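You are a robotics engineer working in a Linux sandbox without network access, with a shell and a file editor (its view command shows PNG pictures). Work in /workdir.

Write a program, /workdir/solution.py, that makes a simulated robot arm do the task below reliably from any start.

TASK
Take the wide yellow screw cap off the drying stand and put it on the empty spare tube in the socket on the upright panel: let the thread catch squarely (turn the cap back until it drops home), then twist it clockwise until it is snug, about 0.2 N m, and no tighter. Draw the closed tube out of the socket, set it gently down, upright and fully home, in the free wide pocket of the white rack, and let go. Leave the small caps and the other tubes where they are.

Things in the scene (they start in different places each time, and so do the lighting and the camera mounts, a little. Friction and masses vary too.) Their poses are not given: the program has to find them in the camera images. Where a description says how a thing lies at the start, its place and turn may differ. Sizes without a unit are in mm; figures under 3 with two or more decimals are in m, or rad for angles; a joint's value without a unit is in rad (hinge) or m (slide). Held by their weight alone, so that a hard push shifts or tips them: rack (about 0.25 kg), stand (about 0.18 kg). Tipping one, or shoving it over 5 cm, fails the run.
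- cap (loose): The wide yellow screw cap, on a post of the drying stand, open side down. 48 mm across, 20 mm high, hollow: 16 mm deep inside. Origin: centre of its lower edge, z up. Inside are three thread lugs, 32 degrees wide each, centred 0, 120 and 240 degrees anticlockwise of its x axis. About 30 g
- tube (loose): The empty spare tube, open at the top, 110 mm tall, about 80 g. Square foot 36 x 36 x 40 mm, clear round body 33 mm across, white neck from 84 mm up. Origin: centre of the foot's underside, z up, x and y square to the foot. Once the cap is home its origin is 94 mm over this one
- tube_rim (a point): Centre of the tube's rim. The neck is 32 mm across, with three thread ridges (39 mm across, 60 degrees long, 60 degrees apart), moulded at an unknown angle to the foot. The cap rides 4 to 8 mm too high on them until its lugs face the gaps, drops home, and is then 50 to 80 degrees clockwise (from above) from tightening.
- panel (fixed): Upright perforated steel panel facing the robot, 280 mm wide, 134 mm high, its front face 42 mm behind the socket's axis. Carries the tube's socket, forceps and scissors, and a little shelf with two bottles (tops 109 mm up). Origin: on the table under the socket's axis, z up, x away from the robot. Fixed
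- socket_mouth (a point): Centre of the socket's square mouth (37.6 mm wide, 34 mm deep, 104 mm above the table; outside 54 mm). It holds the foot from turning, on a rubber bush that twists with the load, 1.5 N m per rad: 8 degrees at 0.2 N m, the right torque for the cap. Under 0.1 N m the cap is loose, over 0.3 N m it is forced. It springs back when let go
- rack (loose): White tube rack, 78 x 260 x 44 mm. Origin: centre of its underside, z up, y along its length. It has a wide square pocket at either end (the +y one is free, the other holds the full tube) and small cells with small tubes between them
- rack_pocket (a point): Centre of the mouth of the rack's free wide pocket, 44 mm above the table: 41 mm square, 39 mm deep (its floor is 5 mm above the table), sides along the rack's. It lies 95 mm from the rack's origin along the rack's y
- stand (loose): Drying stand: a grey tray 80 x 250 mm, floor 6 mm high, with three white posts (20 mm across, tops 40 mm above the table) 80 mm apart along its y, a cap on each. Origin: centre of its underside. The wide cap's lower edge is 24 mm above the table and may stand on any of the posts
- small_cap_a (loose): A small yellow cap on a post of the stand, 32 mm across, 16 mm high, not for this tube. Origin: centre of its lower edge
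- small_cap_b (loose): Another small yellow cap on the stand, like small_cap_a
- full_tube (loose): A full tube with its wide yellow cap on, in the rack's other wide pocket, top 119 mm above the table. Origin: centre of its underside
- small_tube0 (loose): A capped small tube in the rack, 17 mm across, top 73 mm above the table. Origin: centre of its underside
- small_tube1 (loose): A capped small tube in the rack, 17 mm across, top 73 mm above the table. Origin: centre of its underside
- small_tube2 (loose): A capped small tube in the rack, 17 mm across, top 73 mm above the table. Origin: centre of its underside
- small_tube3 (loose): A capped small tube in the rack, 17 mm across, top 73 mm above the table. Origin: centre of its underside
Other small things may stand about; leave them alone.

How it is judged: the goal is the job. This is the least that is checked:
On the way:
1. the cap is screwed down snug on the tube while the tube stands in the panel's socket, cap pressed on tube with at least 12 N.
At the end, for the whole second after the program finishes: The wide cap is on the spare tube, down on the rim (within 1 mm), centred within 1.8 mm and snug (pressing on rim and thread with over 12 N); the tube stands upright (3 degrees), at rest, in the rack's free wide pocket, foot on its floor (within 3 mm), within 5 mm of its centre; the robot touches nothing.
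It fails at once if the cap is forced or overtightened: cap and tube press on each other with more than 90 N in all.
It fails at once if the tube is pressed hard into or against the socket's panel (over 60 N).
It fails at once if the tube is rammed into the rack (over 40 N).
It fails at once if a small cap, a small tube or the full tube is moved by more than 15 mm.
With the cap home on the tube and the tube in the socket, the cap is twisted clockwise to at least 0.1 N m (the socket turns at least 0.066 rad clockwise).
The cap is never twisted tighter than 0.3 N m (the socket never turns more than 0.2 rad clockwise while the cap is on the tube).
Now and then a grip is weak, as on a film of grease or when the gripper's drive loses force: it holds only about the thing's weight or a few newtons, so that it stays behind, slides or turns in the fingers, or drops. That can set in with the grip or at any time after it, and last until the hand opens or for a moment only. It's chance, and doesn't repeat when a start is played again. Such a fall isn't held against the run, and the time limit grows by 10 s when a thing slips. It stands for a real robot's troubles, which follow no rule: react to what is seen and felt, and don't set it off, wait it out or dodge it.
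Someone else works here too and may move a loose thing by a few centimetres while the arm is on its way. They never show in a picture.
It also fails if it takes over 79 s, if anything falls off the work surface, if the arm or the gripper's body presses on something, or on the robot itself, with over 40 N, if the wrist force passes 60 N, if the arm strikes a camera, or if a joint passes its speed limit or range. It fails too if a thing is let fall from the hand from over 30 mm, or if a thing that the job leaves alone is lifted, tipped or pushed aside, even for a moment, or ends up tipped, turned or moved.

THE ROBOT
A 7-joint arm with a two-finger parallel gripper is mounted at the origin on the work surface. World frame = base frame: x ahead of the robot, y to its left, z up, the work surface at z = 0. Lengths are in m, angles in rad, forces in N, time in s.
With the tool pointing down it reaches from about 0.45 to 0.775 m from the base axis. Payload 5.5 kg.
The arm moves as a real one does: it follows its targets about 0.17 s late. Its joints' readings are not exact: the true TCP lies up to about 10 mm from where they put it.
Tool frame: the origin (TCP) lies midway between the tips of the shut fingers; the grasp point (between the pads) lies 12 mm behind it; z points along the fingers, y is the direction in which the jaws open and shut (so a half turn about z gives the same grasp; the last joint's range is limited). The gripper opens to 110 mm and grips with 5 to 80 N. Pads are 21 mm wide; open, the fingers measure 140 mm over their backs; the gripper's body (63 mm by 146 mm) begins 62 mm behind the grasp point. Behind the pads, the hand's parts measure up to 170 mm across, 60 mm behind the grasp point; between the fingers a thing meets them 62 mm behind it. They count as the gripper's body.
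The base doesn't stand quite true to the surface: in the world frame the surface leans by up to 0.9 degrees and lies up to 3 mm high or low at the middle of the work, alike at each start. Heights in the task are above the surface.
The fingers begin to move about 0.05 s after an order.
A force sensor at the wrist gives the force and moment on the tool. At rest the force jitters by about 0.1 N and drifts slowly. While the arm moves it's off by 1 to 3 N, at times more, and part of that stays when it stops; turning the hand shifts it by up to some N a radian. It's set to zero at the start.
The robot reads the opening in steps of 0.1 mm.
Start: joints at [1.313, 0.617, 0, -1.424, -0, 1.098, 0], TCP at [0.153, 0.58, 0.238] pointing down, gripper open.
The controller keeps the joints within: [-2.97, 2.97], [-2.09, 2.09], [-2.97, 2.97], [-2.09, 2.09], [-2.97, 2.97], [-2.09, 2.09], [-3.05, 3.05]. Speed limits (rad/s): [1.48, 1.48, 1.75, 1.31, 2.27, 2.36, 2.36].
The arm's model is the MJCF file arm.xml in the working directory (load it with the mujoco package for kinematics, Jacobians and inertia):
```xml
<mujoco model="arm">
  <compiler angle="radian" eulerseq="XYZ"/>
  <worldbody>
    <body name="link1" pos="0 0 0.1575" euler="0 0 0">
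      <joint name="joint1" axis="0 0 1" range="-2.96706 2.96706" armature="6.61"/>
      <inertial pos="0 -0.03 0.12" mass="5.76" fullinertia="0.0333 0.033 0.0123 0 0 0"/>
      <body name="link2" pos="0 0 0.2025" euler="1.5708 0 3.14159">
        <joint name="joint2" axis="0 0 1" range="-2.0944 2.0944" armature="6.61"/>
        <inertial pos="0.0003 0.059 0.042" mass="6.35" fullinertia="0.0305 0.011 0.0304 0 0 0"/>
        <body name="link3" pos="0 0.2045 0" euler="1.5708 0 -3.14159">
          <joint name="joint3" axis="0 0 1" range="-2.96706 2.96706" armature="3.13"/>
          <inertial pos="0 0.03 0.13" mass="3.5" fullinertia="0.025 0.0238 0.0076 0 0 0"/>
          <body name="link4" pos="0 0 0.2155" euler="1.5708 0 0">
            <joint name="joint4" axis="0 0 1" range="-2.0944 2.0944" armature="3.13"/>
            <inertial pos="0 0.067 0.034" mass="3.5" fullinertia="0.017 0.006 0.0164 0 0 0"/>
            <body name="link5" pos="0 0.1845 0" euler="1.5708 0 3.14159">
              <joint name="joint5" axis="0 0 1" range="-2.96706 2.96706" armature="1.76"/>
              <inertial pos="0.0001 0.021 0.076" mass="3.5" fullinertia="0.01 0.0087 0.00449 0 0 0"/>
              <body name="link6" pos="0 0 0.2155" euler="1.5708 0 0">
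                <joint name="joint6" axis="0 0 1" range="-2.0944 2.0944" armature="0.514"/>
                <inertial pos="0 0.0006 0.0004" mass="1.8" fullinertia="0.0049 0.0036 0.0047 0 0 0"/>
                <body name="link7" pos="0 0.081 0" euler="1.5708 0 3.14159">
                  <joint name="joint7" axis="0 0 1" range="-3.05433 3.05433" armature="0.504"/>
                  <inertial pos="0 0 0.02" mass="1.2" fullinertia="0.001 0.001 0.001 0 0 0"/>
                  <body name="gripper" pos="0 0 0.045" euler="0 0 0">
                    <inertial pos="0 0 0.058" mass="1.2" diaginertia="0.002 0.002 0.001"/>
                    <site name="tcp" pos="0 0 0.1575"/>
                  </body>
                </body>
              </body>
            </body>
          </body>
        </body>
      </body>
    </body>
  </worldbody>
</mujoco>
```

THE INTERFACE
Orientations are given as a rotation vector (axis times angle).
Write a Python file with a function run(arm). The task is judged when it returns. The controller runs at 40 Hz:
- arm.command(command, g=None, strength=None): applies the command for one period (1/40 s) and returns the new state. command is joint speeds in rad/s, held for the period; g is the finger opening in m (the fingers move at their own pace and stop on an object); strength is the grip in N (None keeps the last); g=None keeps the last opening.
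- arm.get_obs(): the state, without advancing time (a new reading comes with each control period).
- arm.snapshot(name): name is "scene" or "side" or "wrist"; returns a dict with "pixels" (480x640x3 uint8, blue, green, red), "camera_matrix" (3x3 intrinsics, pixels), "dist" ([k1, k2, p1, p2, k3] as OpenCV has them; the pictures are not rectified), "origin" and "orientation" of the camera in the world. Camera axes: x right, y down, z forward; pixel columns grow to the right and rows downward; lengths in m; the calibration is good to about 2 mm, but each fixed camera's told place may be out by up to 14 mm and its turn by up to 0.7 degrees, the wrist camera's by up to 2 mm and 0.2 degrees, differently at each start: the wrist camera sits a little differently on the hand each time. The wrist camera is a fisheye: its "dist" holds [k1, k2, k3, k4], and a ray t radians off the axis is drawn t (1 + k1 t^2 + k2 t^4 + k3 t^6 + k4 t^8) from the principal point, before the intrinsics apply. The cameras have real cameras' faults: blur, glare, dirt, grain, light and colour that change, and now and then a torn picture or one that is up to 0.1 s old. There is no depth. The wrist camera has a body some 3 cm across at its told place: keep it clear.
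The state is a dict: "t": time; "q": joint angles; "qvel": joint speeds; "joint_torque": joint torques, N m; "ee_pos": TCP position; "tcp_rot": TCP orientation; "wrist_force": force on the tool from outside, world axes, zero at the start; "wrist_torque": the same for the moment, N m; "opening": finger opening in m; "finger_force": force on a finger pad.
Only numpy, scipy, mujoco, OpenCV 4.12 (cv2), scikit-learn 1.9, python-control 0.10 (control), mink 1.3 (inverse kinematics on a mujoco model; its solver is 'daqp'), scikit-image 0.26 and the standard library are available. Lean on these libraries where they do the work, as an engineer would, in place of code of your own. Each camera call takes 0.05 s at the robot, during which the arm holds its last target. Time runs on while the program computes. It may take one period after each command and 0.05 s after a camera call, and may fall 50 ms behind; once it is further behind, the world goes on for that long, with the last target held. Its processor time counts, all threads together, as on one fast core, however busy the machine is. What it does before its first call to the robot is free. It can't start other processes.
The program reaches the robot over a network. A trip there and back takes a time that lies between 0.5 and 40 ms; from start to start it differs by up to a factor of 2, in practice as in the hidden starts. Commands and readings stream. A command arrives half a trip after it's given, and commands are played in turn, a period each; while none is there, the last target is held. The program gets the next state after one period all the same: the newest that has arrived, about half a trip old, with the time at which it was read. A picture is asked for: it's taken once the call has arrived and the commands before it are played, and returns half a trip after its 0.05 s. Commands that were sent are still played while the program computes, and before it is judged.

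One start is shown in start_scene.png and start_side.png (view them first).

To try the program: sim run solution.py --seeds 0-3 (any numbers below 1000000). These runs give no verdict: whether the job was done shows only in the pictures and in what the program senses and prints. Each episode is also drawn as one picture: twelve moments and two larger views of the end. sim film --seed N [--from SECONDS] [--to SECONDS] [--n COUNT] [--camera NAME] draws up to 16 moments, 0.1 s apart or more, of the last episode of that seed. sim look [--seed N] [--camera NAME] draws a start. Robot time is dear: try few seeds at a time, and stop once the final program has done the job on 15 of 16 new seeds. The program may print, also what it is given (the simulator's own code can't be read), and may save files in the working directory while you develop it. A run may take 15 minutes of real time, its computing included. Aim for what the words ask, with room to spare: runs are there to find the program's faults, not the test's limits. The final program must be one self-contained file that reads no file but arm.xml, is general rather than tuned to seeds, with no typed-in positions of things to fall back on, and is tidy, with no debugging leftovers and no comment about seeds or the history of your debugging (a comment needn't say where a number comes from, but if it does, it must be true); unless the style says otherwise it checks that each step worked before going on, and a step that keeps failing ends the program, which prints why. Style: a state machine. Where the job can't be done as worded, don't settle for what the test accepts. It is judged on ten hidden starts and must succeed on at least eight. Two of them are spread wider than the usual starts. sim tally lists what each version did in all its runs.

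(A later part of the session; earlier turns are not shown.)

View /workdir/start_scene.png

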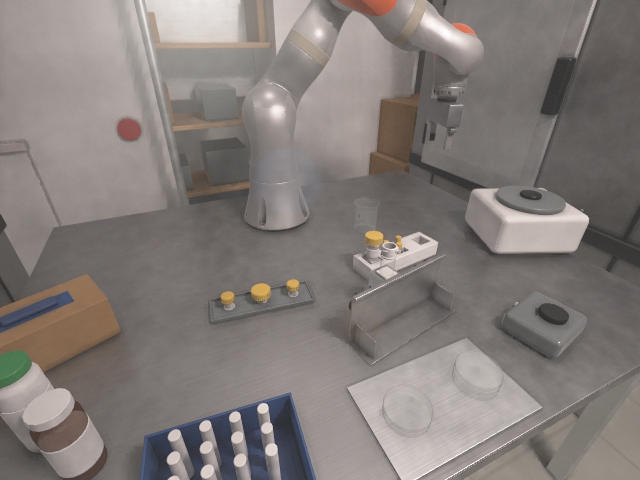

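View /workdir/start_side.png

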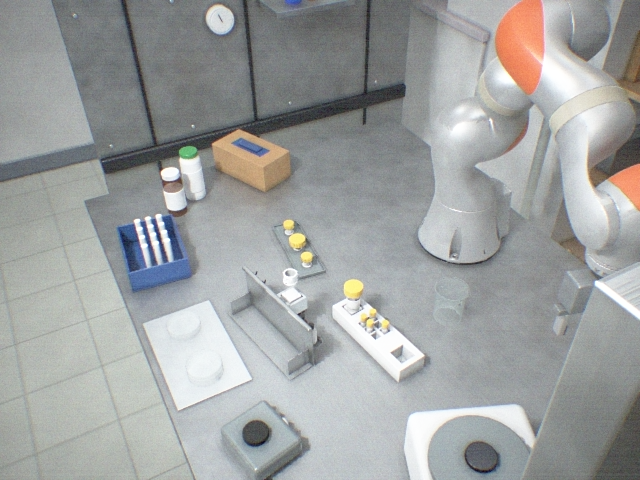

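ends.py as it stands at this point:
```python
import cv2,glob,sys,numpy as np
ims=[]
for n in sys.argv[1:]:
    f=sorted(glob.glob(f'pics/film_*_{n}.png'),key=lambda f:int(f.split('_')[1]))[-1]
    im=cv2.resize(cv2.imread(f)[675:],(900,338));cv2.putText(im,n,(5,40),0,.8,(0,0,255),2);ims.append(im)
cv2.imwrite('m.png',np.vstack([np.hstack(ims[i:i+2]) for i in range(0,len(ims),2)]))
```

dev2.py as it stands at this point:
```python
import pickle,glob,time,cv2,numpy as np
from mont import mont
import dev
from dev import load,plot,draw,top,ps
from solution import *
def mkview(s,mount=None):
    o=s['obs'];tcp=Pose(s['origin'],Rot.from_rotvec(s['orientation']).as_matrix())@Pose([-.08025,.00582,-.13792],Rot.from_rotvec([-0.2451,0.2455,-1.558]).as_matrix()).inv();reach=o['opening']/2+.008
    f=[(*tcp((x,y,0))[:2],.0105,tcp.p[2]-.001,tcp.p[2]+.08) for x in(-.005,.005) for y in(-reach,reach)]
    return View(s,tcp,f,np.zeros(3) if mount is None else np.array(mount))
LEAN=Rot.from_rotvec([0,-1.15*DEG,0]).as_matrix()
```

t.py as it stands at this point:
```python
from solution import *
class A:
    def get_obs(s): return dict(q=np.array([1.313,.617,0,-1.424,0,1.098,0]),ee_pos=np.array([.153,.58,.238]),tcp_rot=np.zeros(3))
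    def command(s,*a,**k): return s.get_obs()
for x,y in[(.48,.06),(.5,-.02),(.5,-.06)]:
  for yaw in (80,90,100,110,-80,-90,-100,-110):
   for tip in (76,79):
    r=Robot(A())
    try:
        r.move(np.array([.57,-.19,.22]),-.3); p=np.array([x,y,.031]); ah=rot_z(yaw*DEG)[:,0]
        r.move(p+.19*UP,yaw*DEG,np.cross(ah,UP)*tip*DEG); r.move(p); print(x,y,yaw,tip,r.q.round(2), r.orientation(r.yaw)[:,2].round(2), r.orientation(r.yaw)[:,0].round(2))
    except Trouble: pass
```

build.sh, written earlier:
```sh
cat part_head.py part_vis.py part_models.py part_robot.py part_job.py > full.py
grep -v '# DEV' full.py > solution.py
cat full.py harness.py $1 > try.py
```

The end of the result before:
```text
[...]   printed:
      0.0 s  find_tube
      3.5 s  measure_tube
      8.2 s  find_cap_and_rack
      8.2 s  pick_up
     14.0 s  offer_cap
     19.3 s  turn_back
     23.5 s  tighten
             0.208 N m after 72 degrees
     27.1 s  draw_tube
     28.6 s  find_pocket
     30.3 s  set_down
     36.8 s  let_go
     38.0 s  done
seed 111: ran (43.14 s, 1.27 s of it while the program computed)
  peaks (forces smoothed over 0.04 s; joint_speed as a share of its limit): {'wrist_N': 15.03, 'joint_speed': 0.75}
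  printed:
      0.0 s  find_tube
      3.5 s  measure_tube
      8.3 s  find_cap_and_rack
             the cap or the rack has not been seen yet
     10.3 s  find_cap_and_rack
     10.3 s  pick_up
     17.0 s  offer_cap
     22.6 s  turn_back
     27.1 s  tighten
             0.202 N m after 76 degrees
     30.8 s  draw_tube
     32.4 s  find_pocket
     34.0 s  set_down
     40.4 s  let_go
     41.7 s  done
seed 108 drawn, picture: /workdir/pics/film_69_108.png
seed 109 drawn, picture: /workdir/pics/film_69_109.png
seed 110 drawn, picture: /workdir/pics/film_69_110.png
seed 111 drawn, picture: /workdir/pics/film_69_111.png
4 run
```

```bash
cd /workdir && sim run solution.py --seeds 112-115 2>&1; python ends.py 108 109 110 111 112 113 114 115; sim tally | tail -6; md5sum solution.py
```

View /workdir/m.png

```text
seed 112: ran (58.74 s, 2.44 s of it while the program computed)
  peaks (forces smoothed over 0.04 s; joint_speed as a share of its limit): {'wrist_N': 6.33, 'joint_speed': 0.75}
  printed:
      0.0 s  find_tube
      3.5 s  measure_tube
      8.2 s  find_cap_and_rack
             the cap or the rack has not been seen yet
     10.6 s  find_cap_and_rack
     10.6 s  pick_up
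     17.2 s  offer_cap
             the cap is not held squarely
     21.7 s  regrip
     25.1 s  turn_back
     25.1 s  tighten
             0.178 N m after 55 degrees
     28.6 s  draw_tube
     30.2 s  find_pocket
     32.3 s  set_down
             the foot catches on the pocket's edge
     36.9 s  set_down
             the foot catches on the pocket's edge
     41.0 s  set_down
             the foot catches on the pocket's edge
     45.0 s  set_down
             the foot catches on the pocket's edge
     49.1 s  set_down
             the foot catches on the pocket's edge
     53.3 s  set_down
             the foot catches on the pocket's edge
     57.3 s  set_down
    Giving up in set_down: it keeps failing; the last trouble was that the foot catches on the pocket's edge
seed 113: ran (37.18 s, 1.34 s of it while the program computed)
  peaks (forces smoothed over 0.04 s; joint_speed as a share of its limit): {'wrist_N': 13.99, 'joint_speed': 0.75}
  printed:
      0.0 s  find_tube
      3.5 s  measure_tube
      8.2 s  find_cap_and_rack
      8.2 s  pick_up
     13.9 s  offer_cap
     18.4 s  turn_back
     20.8 s  tighten
             0.204 N m after 72 degrees
     24.4 s  draw_tube
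     25.9 s  find_pocket
     28.3 s  set_down
     34.5 s  let_go
     35.8 s  done
seed 114: ran (31.76 s, 1.05 s of it while the program computed)
  peaks (forces smoothed over 0.04 s; joint_speed as a share of its limit): {'wrist_N': 14.3, 'joint_speed': 0.77}
  printed:
      0.0 s  find_tube
      3.5 s  measure_tube
      8.2 s  find_cap_and_rack
      8.2 s  pick_up
     14.2 s  offer_cap
     18.7 s  turn_back
     21.9 s  tighten
             0.198 N m after 73 degrees
     25.4 s  draw_tube
     27.0 s  find_pocket
     29.2 s  set_down
             the rack has moved
     30.4 s  find_pocket
    Giving up in find_pocket: there is no room for the hand at [ 0.539 -0.027  0.009]
seed 115: ran (38.57 s, 1.38 s of it while the program computed)
  peaks (forces smoothed over 0.04 s; joint_speed as a share of its limit): {'wrist_N': 12.84, 'joint_speed': 0.75}
  printed:
      0.0 s  find_tube
      3.5 s  measure_tube
      8.2 s  find_cap_and_rack
      8.2 s  pick_up
     13.9 s  offer_cap
     18.7 s  turn_back
     22.5 s  tighten
             0.201 N m after 72 degrees
     26.1 s  draw_tube
     27.6 s  find_pocket
     29.5 s  set_down
     35.8 s  let_go
     37.1 s  done
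seed 112 drawn, picture: /workdir/pics/film_73_112.png
seed 113 drawn, picture: /workdir/pics/film_73_113.png
seed 114 drawn, picture: /workdir/pics/film_73_114.png
seed 115 drawn, picture: /workdir/pics/film_73_115.png
4 run
version 11, try.py: 4 runs, on seeds 28-31; peak wrist force 13 N, highest fall 4 mm, largest shift of a thing to be left alone 0 mm
version 12, try.py: 3 runs, on seeds 20,29,31; peak wrist force 14 N, highest fall 3 mm, largest shift of a thing to be left alone 0 mm
version 13, try.py: 1 runs, on seeds 29; peak wrist force 3 N, highest fall 0 mm, largest shift of a thing to be left alone 0 mm
version 14, try.py: 1 runs, on seeds 29; peak wrist force 13 N, highest fall 4 mm, largest shift of a thing to be left alone 0 mm
version 15, try.py: 1 runs, on seeds 29; peak wrist force 12 N, highest fall 4 mm, largest shift of a thing to be left alone 1 mm
version 16, solution.py as it stands: 16 runs, on seeds 100-115; peak wrist force 15 N, highest fall 3 mm, largest shift of a thing to be left alone 0 mm
37fa5bfad93f5fb5db5739d93ed2fde7  solution.py
```

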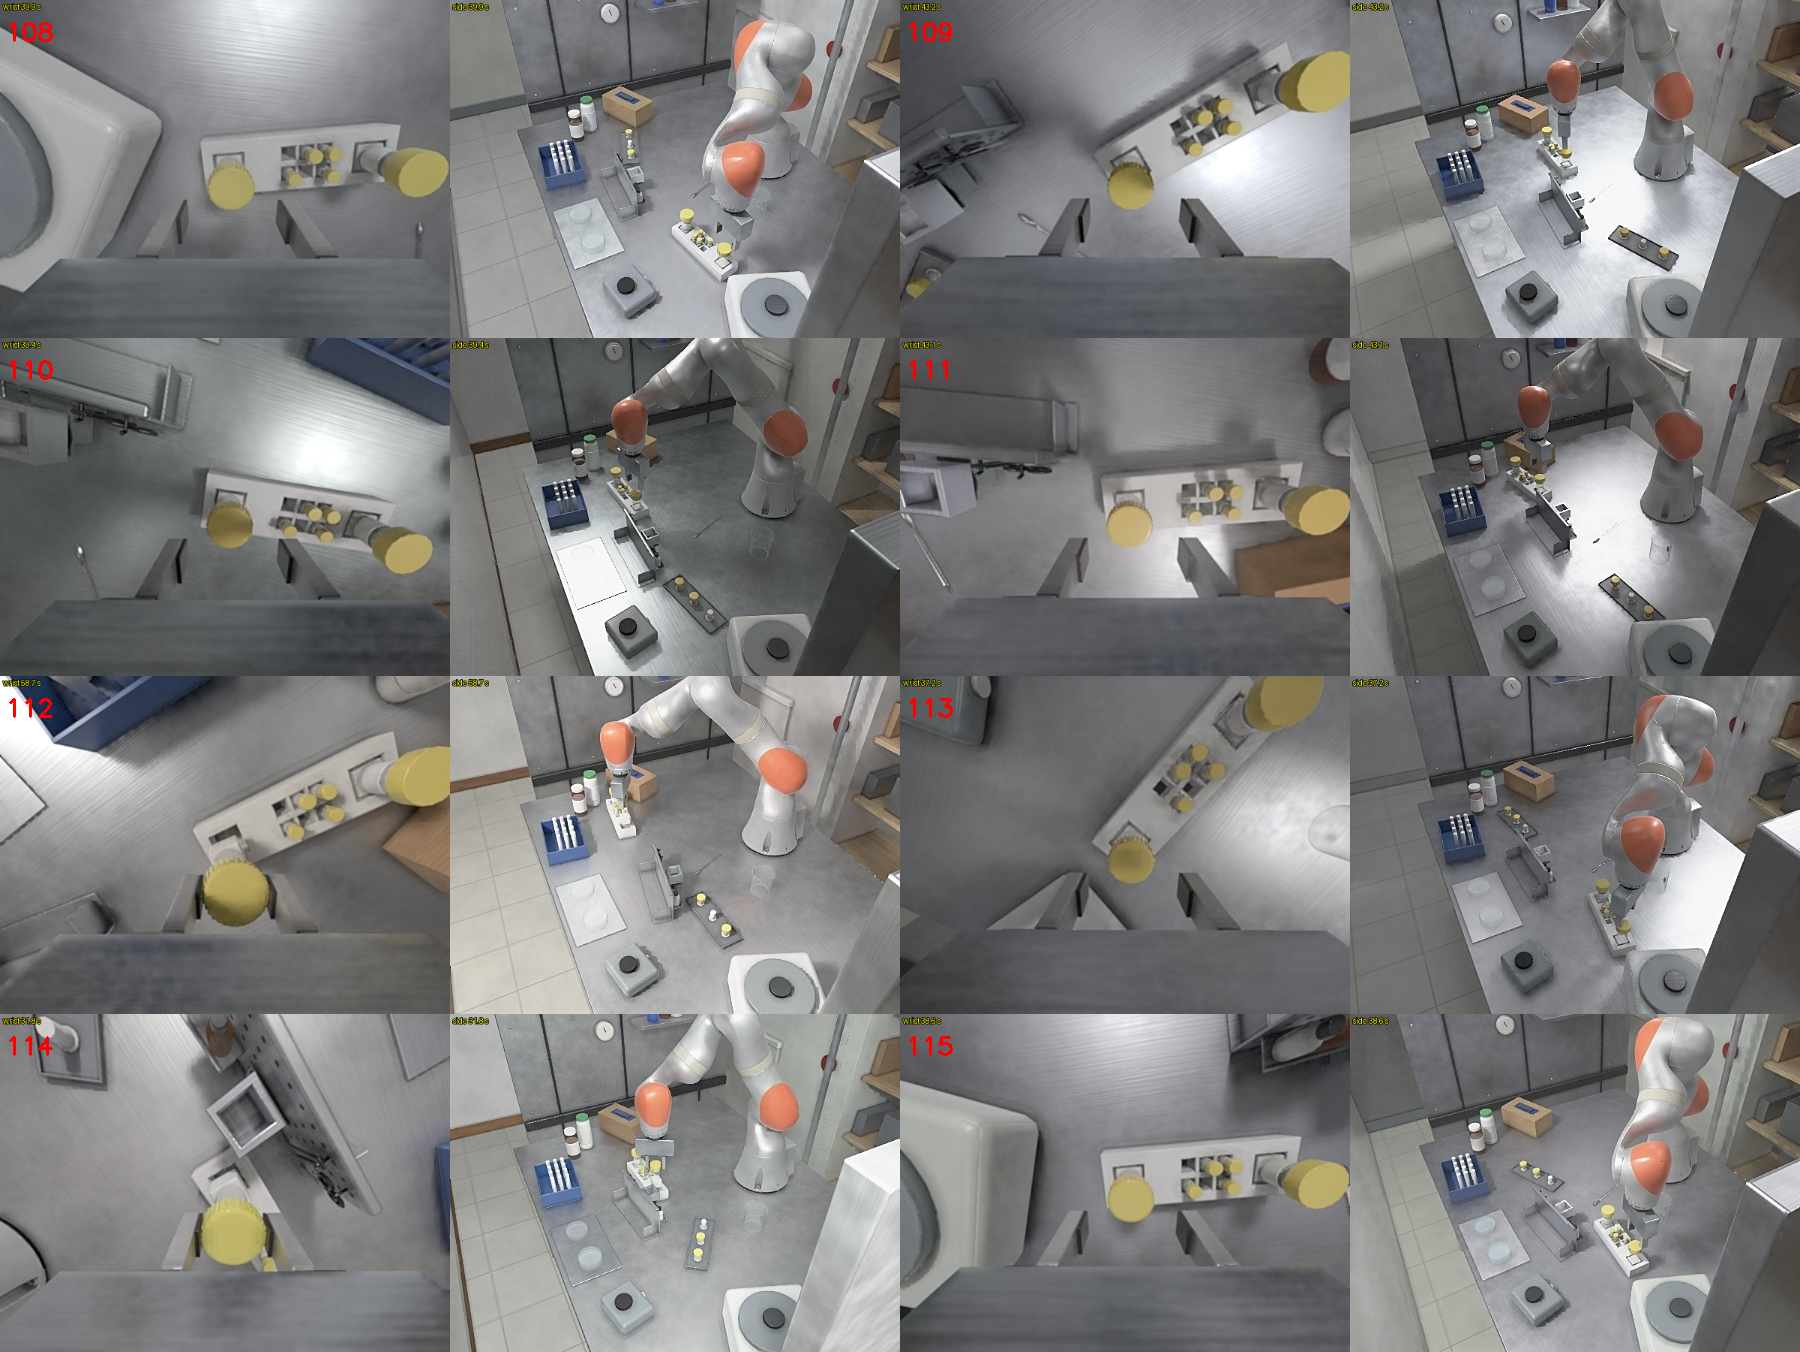

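```bash
cd /workdir && sim run try.py --seeds 112,114 2>&1
```

```bash
cd /workdir && cat dev.py | head -80; cat mont.py
```

```text
seed 112: ran (40.66 s, 1.4 s of it while the program computed)
  peaks (forces smoothed over 0.04 s; joint_speed as a share of its limit): {'wrist_N': 13.2, 'joint_speed': 0.75}
  printed:
    LOG d/r20294188.pkl
      0.0 s  find_tube
       panel [0.5267 0.1018 0.1886] 0.8771445860878082
      3.5 s  measure_tube
       rim [0.5221 0.1051 0.1822] [-0.7248 -0.0961] -9.946944888911549 0.7437037417024904 [0.0021 0.0015 0.    ]
      8.2 s  find_cap_and_rack
             the cap or the rack has not been seen yet
     10.6 s  find_cap_and_rack
       rack [ 0.5714 -0.305   0.0516] -5.715902752781713 0.04949077330361299 0.9275334038665226
     10.6 s  pick_up
       cap [0.4618 0.2939 0.0246] 0.022874930055284143 0.003460243429363224 -0.29946445886394746 0.017282132402434296
       cap [0.4613 0.2928 0.0222] 0.02050675711323903 0.001155424039850899 -0.23291681982043821 0.010264322832186739
       held [ 0.314  -0.0681  1.0027] 0.8200285486308576 0.04758 39.9998150562169
     17.1 s  offer_cap
       gap 0.005348212237179149 [-0.2213  0.2054  2.328   0.0676  0.1003  0.0075]
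     21.8 s  turn_back
       drop 0.005335299484215987 -0.0018491877530969932 11.249999999999988
     23.7 s  tighten
             0.204 N m after 74 degrees
       gap -0.0018058147725280027 [-1.2078 -0.6479  2.3157 -0.1219  0.1733  0.2074]
     27.4 s  draw_tube
     28.9 s  find_pocket
       rack [ 0.5701 -0.3056  0.05  ] -5.744538143193437 0.04793238731758835 0.790671113091383
     31.1 s  set_down
       rack [ 0.5692 -0.306   0.0498] -5.73875885636447 0.047746612291248054 0.7377647344738458
       floor -0.001503381531189174 [-0.7787  0.3451  3.9833  0.096   0.1793 -0.0098]
     37.9 s  let_go
       final [-0.0001  0.0007 -0.0009]
     39.2 s  done
seed 114: ran (38.37 s, 1.03 s of it while the program computed)
  peaks (forces smoothed over 0.04 s; joint_speed as a share of its limit): {'wrist_N': 14.45, 'joint_speed': 0.77}
  printed:
    LOG d/r20294169.pkl
      0.0 s  find_tube
       panel [ 0.5375 -0.0232  0.183 ] 0.8199416822147382
      3.5 s  measure_tube
       rim [ 0.5344 -0.0244  0.18  ] [-1.2191  0.3682] 5.703752060675388 0.7654379864922741 [0.0006 0.0004 0.    ]
      8.2 s  find_cap_and_rack
       rack [ 0.484  -0.089   0.0416] 1.7677464834173384 0.042262921525673694 0.8980934046990846
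      8.2 s  pick_up
       cap [0.4    0.1665 0.0229] 0.027055766390076903 0.0018795250441845611 -0.23669555527169903 0.06517503798970875
       cap [0.3993 0.1657 0.021 ] 0.025088622215001022 0.0011234644156834315 -0.16408837618041344 0.0424809358455803
       held [0.2224 0.1007 1.0019] 0.893935569794687 0.047702 39.99113499646114
     14.1 s  offer_cap
       gap 0.006351913093495216 [-0.7239 -0.1848  4.4687 -0.109   0.0364 -0.0103]
     18.6 s  turn_back
       drop 0.007789663764821039 0.0005012949635836046 39.374999999999964
     21.8 s  tighten
             0.207 N m after 73 degrees
       gap 0.000544468674624269 [-0.3466 -1.3862  2.4901 -0.4116  0.0693  0.2088]
     25.4 s  draw_tube
     26.9 s  find_pocket
       rack [ 0.4826 -0.09    0.0456] 1.6398626307185071 0.04627890768038741 0.8429433143998665
     29.2 s  set_down
       rack [ 0.4822 -0.091   0.0446] 1.4520718335910818 0.04527209404616403 0.7760946157983192
       floor -0.0003350432675550963 [-0.768   0.2976  2.9777  0.0015  0.1559 -0.0019]
     35.7 s  let_go
       final [-0.0002  0.0005 -0.0003]
     37.0 s  done
seed 112 drawn, picture: /workdir/pics/film_75_112.png
seed 114 drawn, picture: /workdir/pics/film_75_114.png
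2 run
```

```text
import pickle,glob,time,cv2,numpy as np
from mont import mont
from vis import *
np.set_printoptions(precision=2,suppress=True,linewidth=170)
def mkview(s,mount):
    o=s['obs'];R=Rot.from_rotvec(o['tcp_rot']).as_matrix();p=o['ee_pos']
    bl=[(*(p+R[:,1]*k*(o['opening']/2+.008))[:2],.016,p[2]-.002,p[2]+.08) for k in(-1,1)]
    return View(s,p,R,bl,mount)
def draw(view,model,pose,r=None,k=3,c=None):
    im=cv2.resize(cv2.normalize(view.pixels,None,0,255,cv2.NORM_MINMAX),None,fx=k,fy=k,interpolation=cv2.INTER_CUBIC)
    vis=model.visible(view,pose)
    for (u,v),ok in zip(view.project(pose(model.points)),vis):
        if ok: cv2.circle(im,(int(((u+.5)*k-.5)*16),int(((v+.5)*k-.5)*16)),24,(0,0,255),-1,cv2.LINE_AA,4)
    if r:
        u,v=view.project(pose(c if c is not None else model.points.mean(0))); im=cv2.getRectSubPix(im,(int(2*r*k),int(2*r*k)),(float(np.clip(u,0,639)*k),float(np.clip(v,0,479)*k)))
    return im
def top(view,pose,z,x0,x1,y0,y1,res):
    X,Y=np.meshgrid(np.arange(x0,x1,res),np.arange(y0,y1,res),indexing='ij')
    uv=view.project(pose(np.stack([X,Y,X*0+z],-1)*1e-3)).astype(np.float32)
    return cv2.remap(view.pixels,uv,None,cv2.INTER_CUBIC)
def ps(p): return '%s tilt %s yaw %.2f'%(p.p*1e3,np.degrees(p.R[:2,2]),np.degrees(p.yaw))
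def load(n): return pickle.load(open('d/r%s.pkl'%n,'rb'))
def plot(log,t0,t1,fn='m2.png'):
    L=[o for c,g,o in log if t0<=o['t']<=t1]; t=np.array([o['t'] for o in L])
    p=np.array([o['ee_pos'] for o in L])*1e3; F=np.array([o['wrist_force'] for o in L]); M=np.array([o['wrist_torque'] for o in L]); q=np.array([o['q'] for o in L])
    rows=[('xy',p[:,:2]-p[len(p)//2,:2]),('z',p[:,2:]),('yaw',np.degrees(q[:,:1]-q[:,6:])),('F',F),('Mz',M[:,2:]),('open',np.array([[o['opening']*1e3,o['finger_force']] for o in L]))]
    H=190;W=1600;im=np.full((H*len(rows),W,3),255,np.uint8)
    for i,(n,y) in enumerate(rows):
        lo,hi=y.min(),y.max()+1e-6
        for v in np.linspace(lo,hi,5):
            yy=int(i*H+H-10-(v-lo)/(hi-lo)*(H-25)); cv2.line(im,(70,yy),(W,yy),(220,220,220)); cv2.putText(im,'%.3f'%v,(0,yy),0,.45,(0,0,0))
        cv2.putText(im,n,(80,i*H+25),0,.6,(0,0,0))
        for k in range(y.shape[1]):
            cv2.polylines(im,[np.c_[70+(t-t[0])/(t[-1]-t[0])*(W-80),i*H+H-10-(y[:,k]-lo)/(hi-lo)*(H-25)].astype(np.int32)],False,[(0,0,220),(0,150,0),(220,0,0)][k],1,cv2.LINE_AA)
    for s in range(int(t[0])+1,int(t[-1])+1):
        x=int(70+(s-t[0])/(t[-1]-t[0])*(W-80)); cv2.line(im,(x,0),(x,len(im)),(230,230,230)); cv2.putText(im,str(s),(x,12),0,.45,(0,0,0))
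    cv2.imwrite(fn,im)
import cv2,sys,numpy as np
def mont(ims,n):
    h=max(i.shape[0] for i in ims);w=max(i.shape[1] for i in ims)
    ims=[cv2.copyMakeBorder(i,0,h-i.shape[0],0,w-i.shape[1],0) for i in ims]
    while len(ims)%n: ims.append(ims[0]*0)
    return np.vstack([np.hstack(ims[i:i+n]) for i in range(0,len(ims),n)])
if __name__=='__main__':
    cv2.imwrite(sys.argv[1],mont([cv2.imread(f) for f in sys.argv[3:]],int(sys.argv[2])))
```

View /workdir/pics/film_73_112.png

View /workdir/pics/film_73_114.png

View /workdir/pics/film_75_114.png

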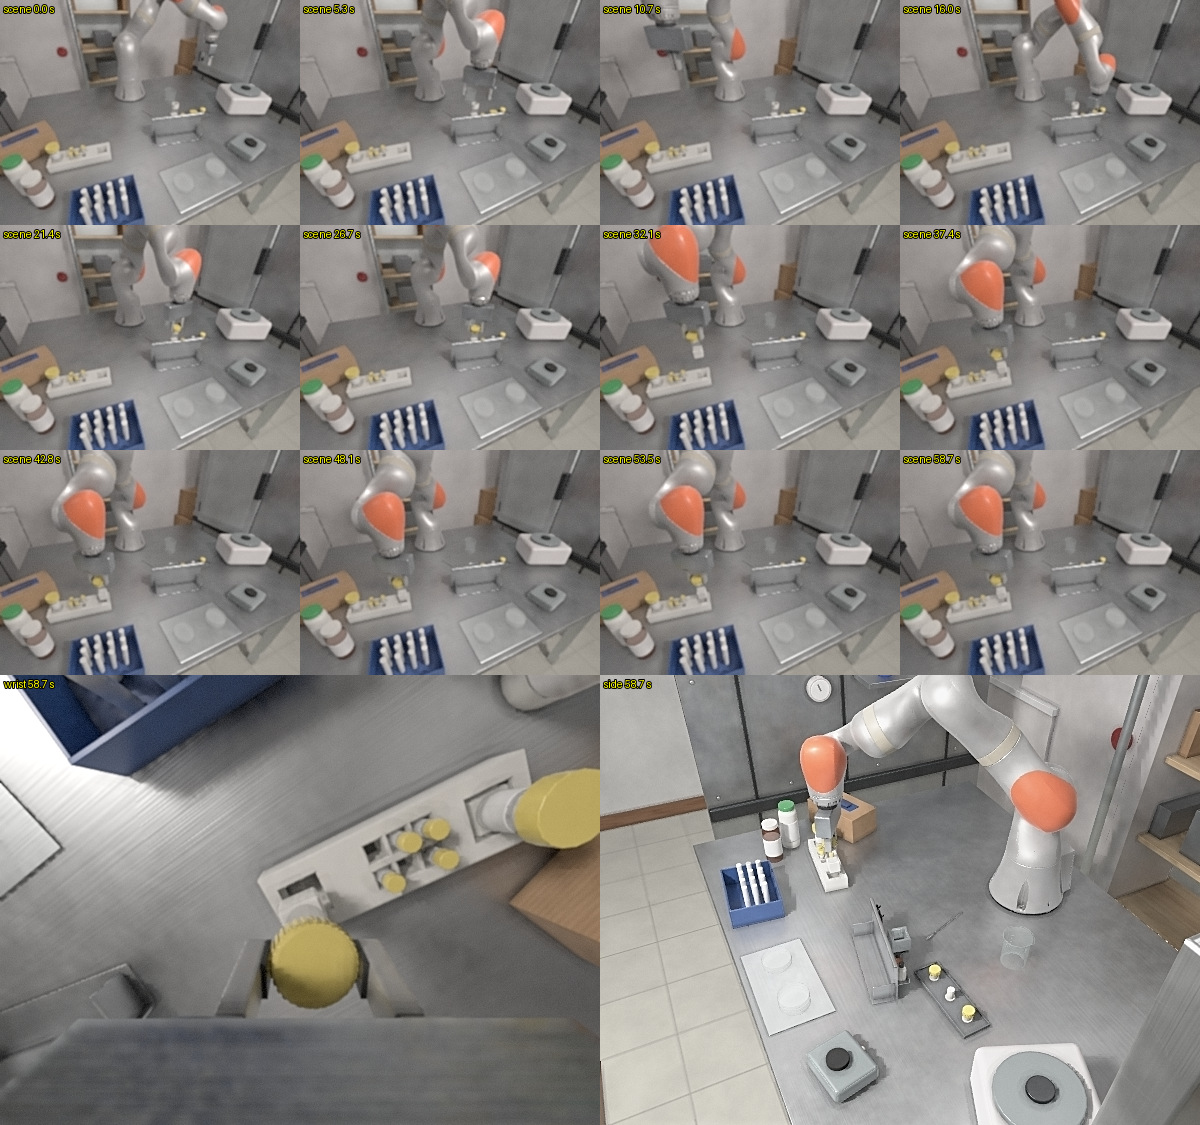

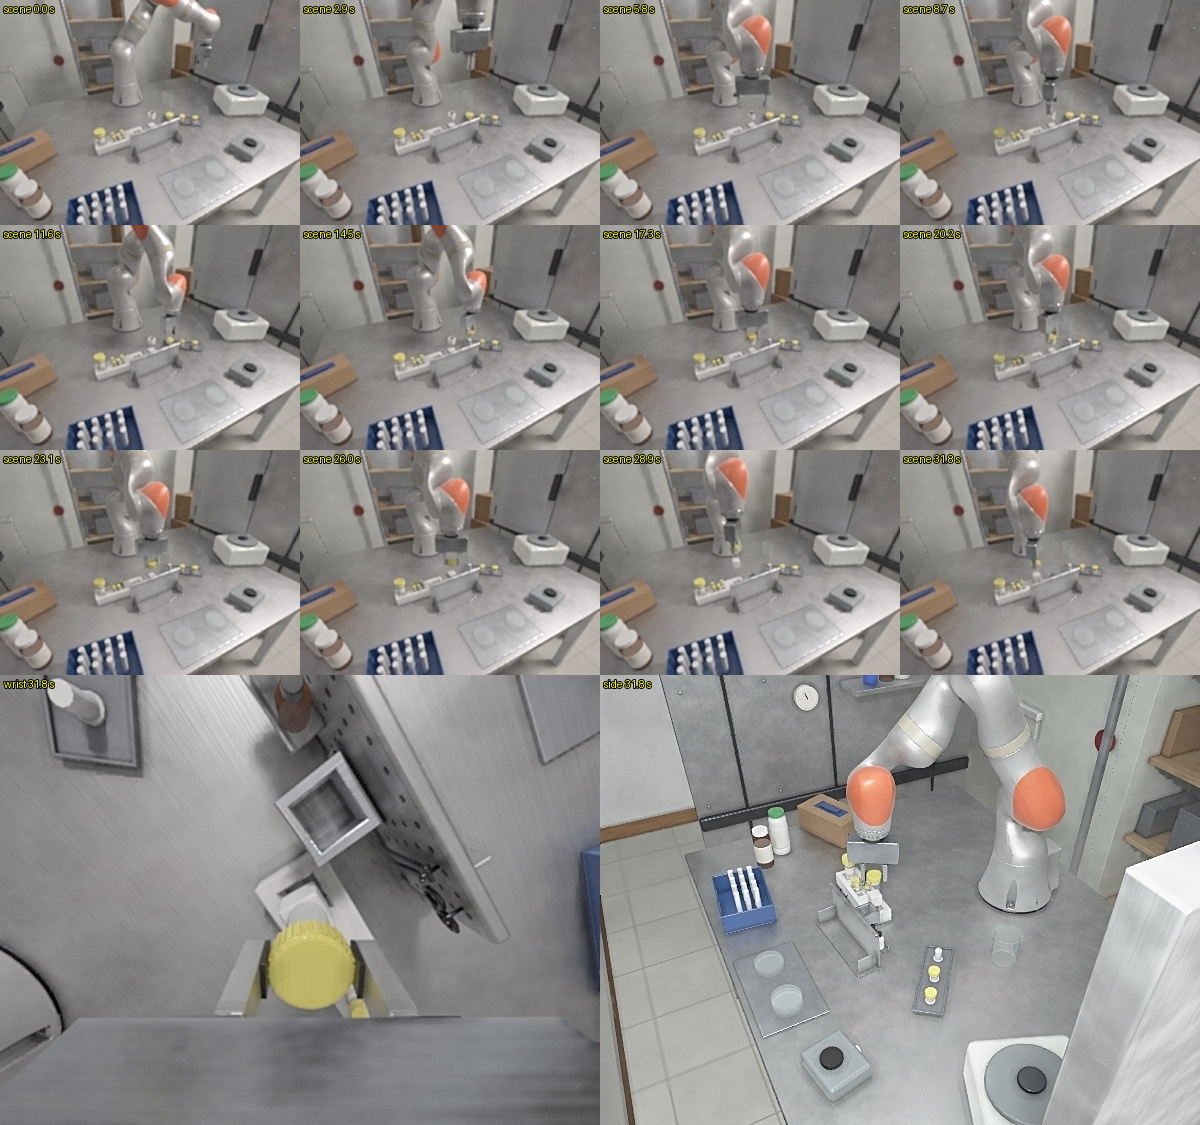

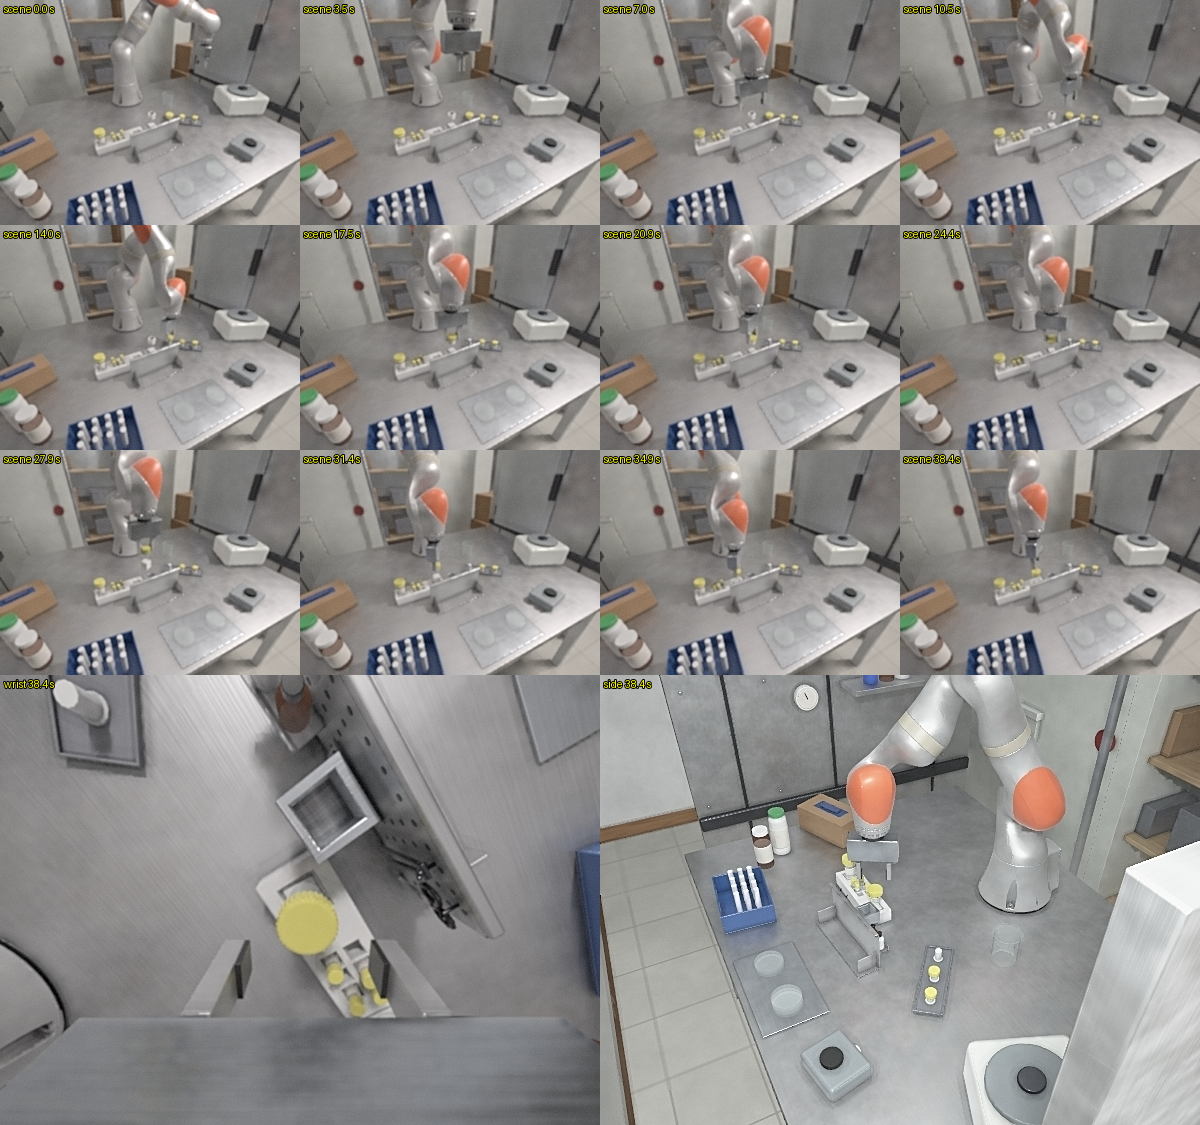

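```bash
cd /workdir && cat > t.py <<'E'
from dev2 import *
a=cv2.imread('pics/film_73_112.png')
sh,log=load('20294188')
print([(i,round(s['obs']['t'],1)) for i,s in enumerate(sh)])
k=[i for i,s in enumerate(sh) if 31.5<s['obs']['t']<33][-1]
b=cv2.resize(sh[k]['pixels'],(600,450),interpolation=cv2.INTER_AREA)
z=lambda im,x,y,w,h,k:cv2.resize(im[y:y+h,x:x+w],None,fx=k,fy=k,interpolation=cv2.INTER_CUBIC)
cv2.imwrite('m.png',mont([z(a,230,850,170,170,4),z(b,230,175,170,170,4),z(a,790,790,100,110,6),z(a,660,295,75,75,9),z(a,360,295,150,75,4),z(a,960,320,75,75,9)],3))
E
python t.py
```

View /workdir/m.png

```text
[(0, 1.9), (1, 3.5), (2, 5.1), (3, 6.6), (4, 8.1), (5, 10.6), (6, 13.9), (7, 14.0), (8, 15.0), (9, 16.5), (10, 17.1), (11, 18.6), (12, 21.8), (13, 23.7), (14, 27.4), (15, 27.9), (16, 28.4), (17, 30.6), (18, 31.1), (19, 31.7), (20, 32.2), (21, 37.9), (22, 39.2)]
```

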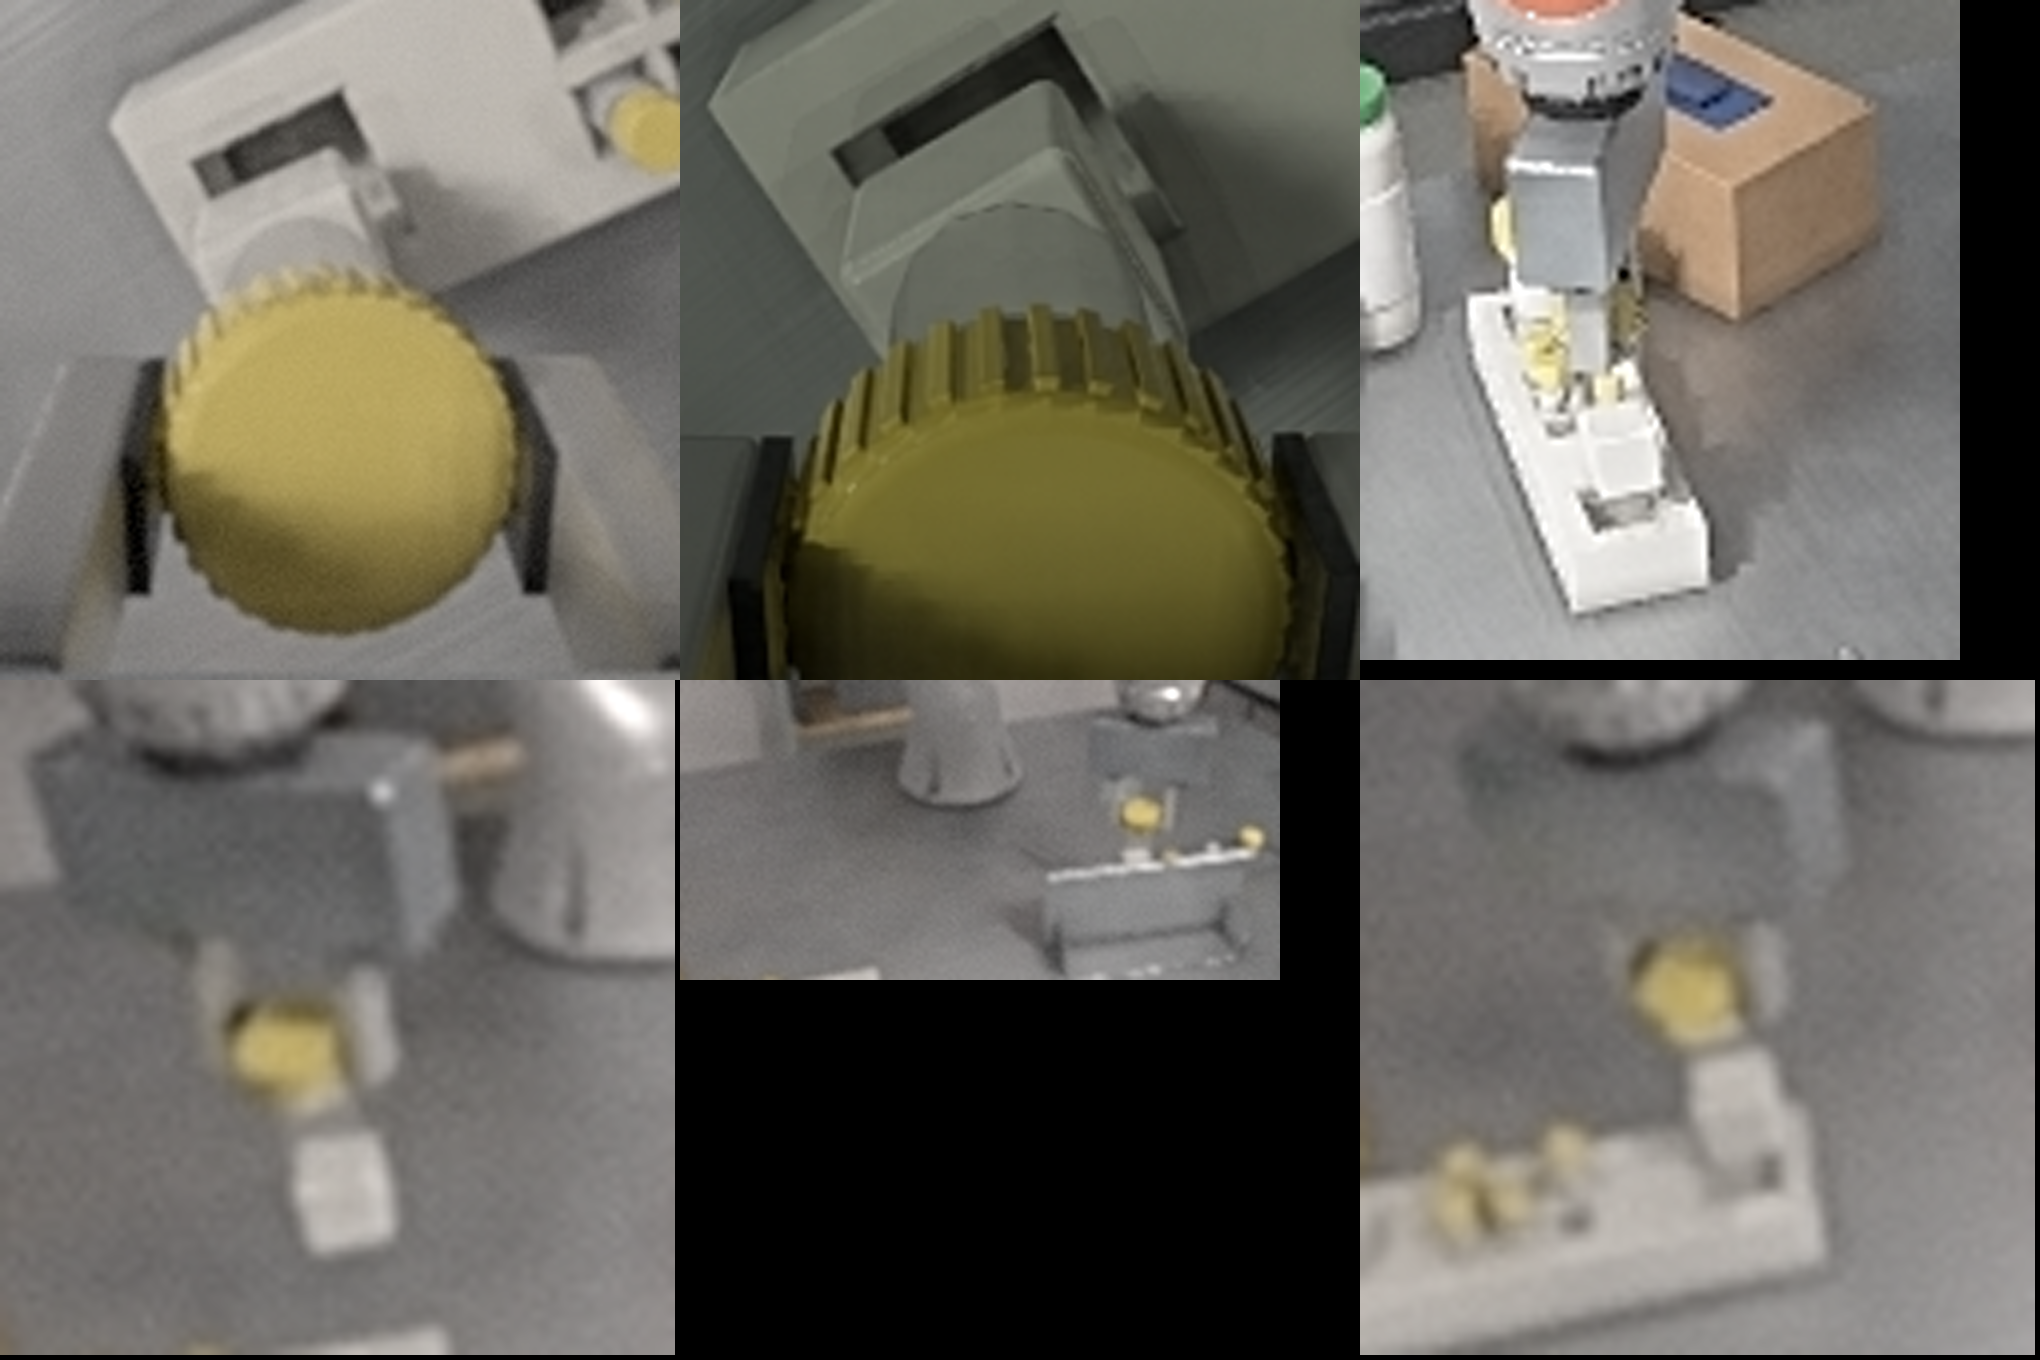

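```bash
cd /workdir && cat > f4.py <<'E'
_offer=Job.offer_cap
def offer_cap(self):
    self.fallen=True
    return _offer(self)
Job.offer_cap=offer_cap
E
sh build.sh f4.py; sim run try.py --seeds 112 2>&1 | tail -60
```

```text
      8.2 s  find_cap_and_rack
             the cap or the rack has not been seen yet
     10.6 s  find_cap_and_rack
       rack [ 0.5712 -0.305   0.0516] -5.72885374491704 0.04840626005970031 0.9480202170790645
     10.6 s  pick_up
       cap [0.4616 0.2936 0.0243] 0.022845732716228157 0.0030104107877266728 -0.25601960699531756 0.016883637929290114
       cap [0.4612 0.2928 0.0223] 0.02088519638870774 0.000956541829420715 -0.2045590525360579 0.010422981627416235
       held [ 0.3009 -0.1346  1.007 ] 0.8795096107267514 0.04758 39.99751216673758
     17.2 s  offer_cap
       gap 0.0050086219752754554 [-0.4518  0.4143  2.9255  0.0797  0.1481 -0.0006]
             the cap is not held squarely
     21.9 s  regrip
       cap [-0.0012 -0.0005 -0.0003]
       held [0.5964 0.2934 1.0062] 0.7761798913554073 0.048434 39.999768621564726
       gap -0.0005809867022562136 [-0.458   0.0901  2.9285 -0.0079  0.0743  0.01  ]
     25.4 s  turn_back
     25.4 s  tighten
             0.201 N m after 57 degrees
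       gap -0.0013195689572858202 [ 1.7599 -0.0809  2.6834 -0.1419 -0.3565  0.1994]
     29.1 s  draw_tube
     30.6 s  find_pocket
       rack [ 0.57   -0.3056  0.0502] -5.730532441639454 0.04705309757397237 0.8214806101916831
     32.8 s  set_down
       rack [ 0.5692 -0.306   0.0504] -5.73415981944017 0.04724264134158761 0.7234821733274991
       floor 0.036655896012482064 [ 0.6838  0.1197  3.2022  0.0058 -0.0995  0.0016]
       side [ 0.0192 -0.0233 -0.    ]
       rack [ 0.569  -0.3059  0.0502] -5.744361283478278 0.04706841787420306 0.7289359689772893
             the foot catches on the pocket's edge
     37.2 s  set_down
       rack [ 0.5692 -0.3058  0.0506] -5.721182281382626 0.047470238203325785 0.685181034166252
       floor 0.03622966438763878 [ 0.2821 -0.1961  3.3654 -0.0275 -0.0612  0.0018]
       side [ 0.0087  0.0018 -0.    ]
       rack [ 0.5692 -0.3058  0.0505] -5.76309614900926 0.04730694433818253 0.7027652642444671
             the foot catches on the pocket's edge
     41.2 s  set_down
       rack [ 0.5692 -0.306   0.0503] -5.75964805818466 0.047122223721080395 0.7114006164808877
       floor 0.03623530228262897 [-0.759  -0.9418  3.3857 -0.1075  0.0747 -0.0085]
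       side [-0.0077  0.0486 -0.    ]
       rack [ 0.5692 -0.306   0.0503] -5.807986987392385 0.04709402198426834 0.7112608731348053
             the foot catches on the pocket's edge
     45.2 s  set_down
       rack [ 0.5692 -0.3059  0.0504] -5.7489225317053165 0.047248090504133984 0.688696951455554
       floor 0.036388358853376296 [ 0.8774  0.2314  2.8351 -0.0094 -0.0884  0.0053]
       side [ 0.0258 -0.0515 -0.    ]
       rack [ 0.5692 -0.3058  0.0506] -5.7648652132420235 0.04742633434717912 0.6770903834845937
             the foot catches on the pocket's edge
     49.2 s  set_down
       rack [ 0.5693 -0.306   0.0504] -5.775240818390976 0.04720349084404675 0.7205325820246912
       floor 0.03613877028323506 [-0.2586 -0.4822  2.7018 -0.0908  0.0576  0.0004]
       side [ 0.0027  0.0083 -0.    ]
       rack [ 0.5692 -0.3061  0.0503] -5.775965414406691 0.04715686542428185 0.7059387908627468
             the foot catches on the pocket's edge
     53.1 s  set_down
       rack [ 0.5693 -0.3058  0.0504] -5.819972401926636 0.047232822209325606 0.6948295100489327
       floor -0.0004835556503887395 [-0.4108  0.3033  3.2711  0.0079  0.0701  0.0069]
     59.2 s  let_go
       final [-0.0047  0.007  -0.0015]
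     60.4 s  done
seed 112 drawn, picture: /workdir/pics/film_76_112.png
1 run
```

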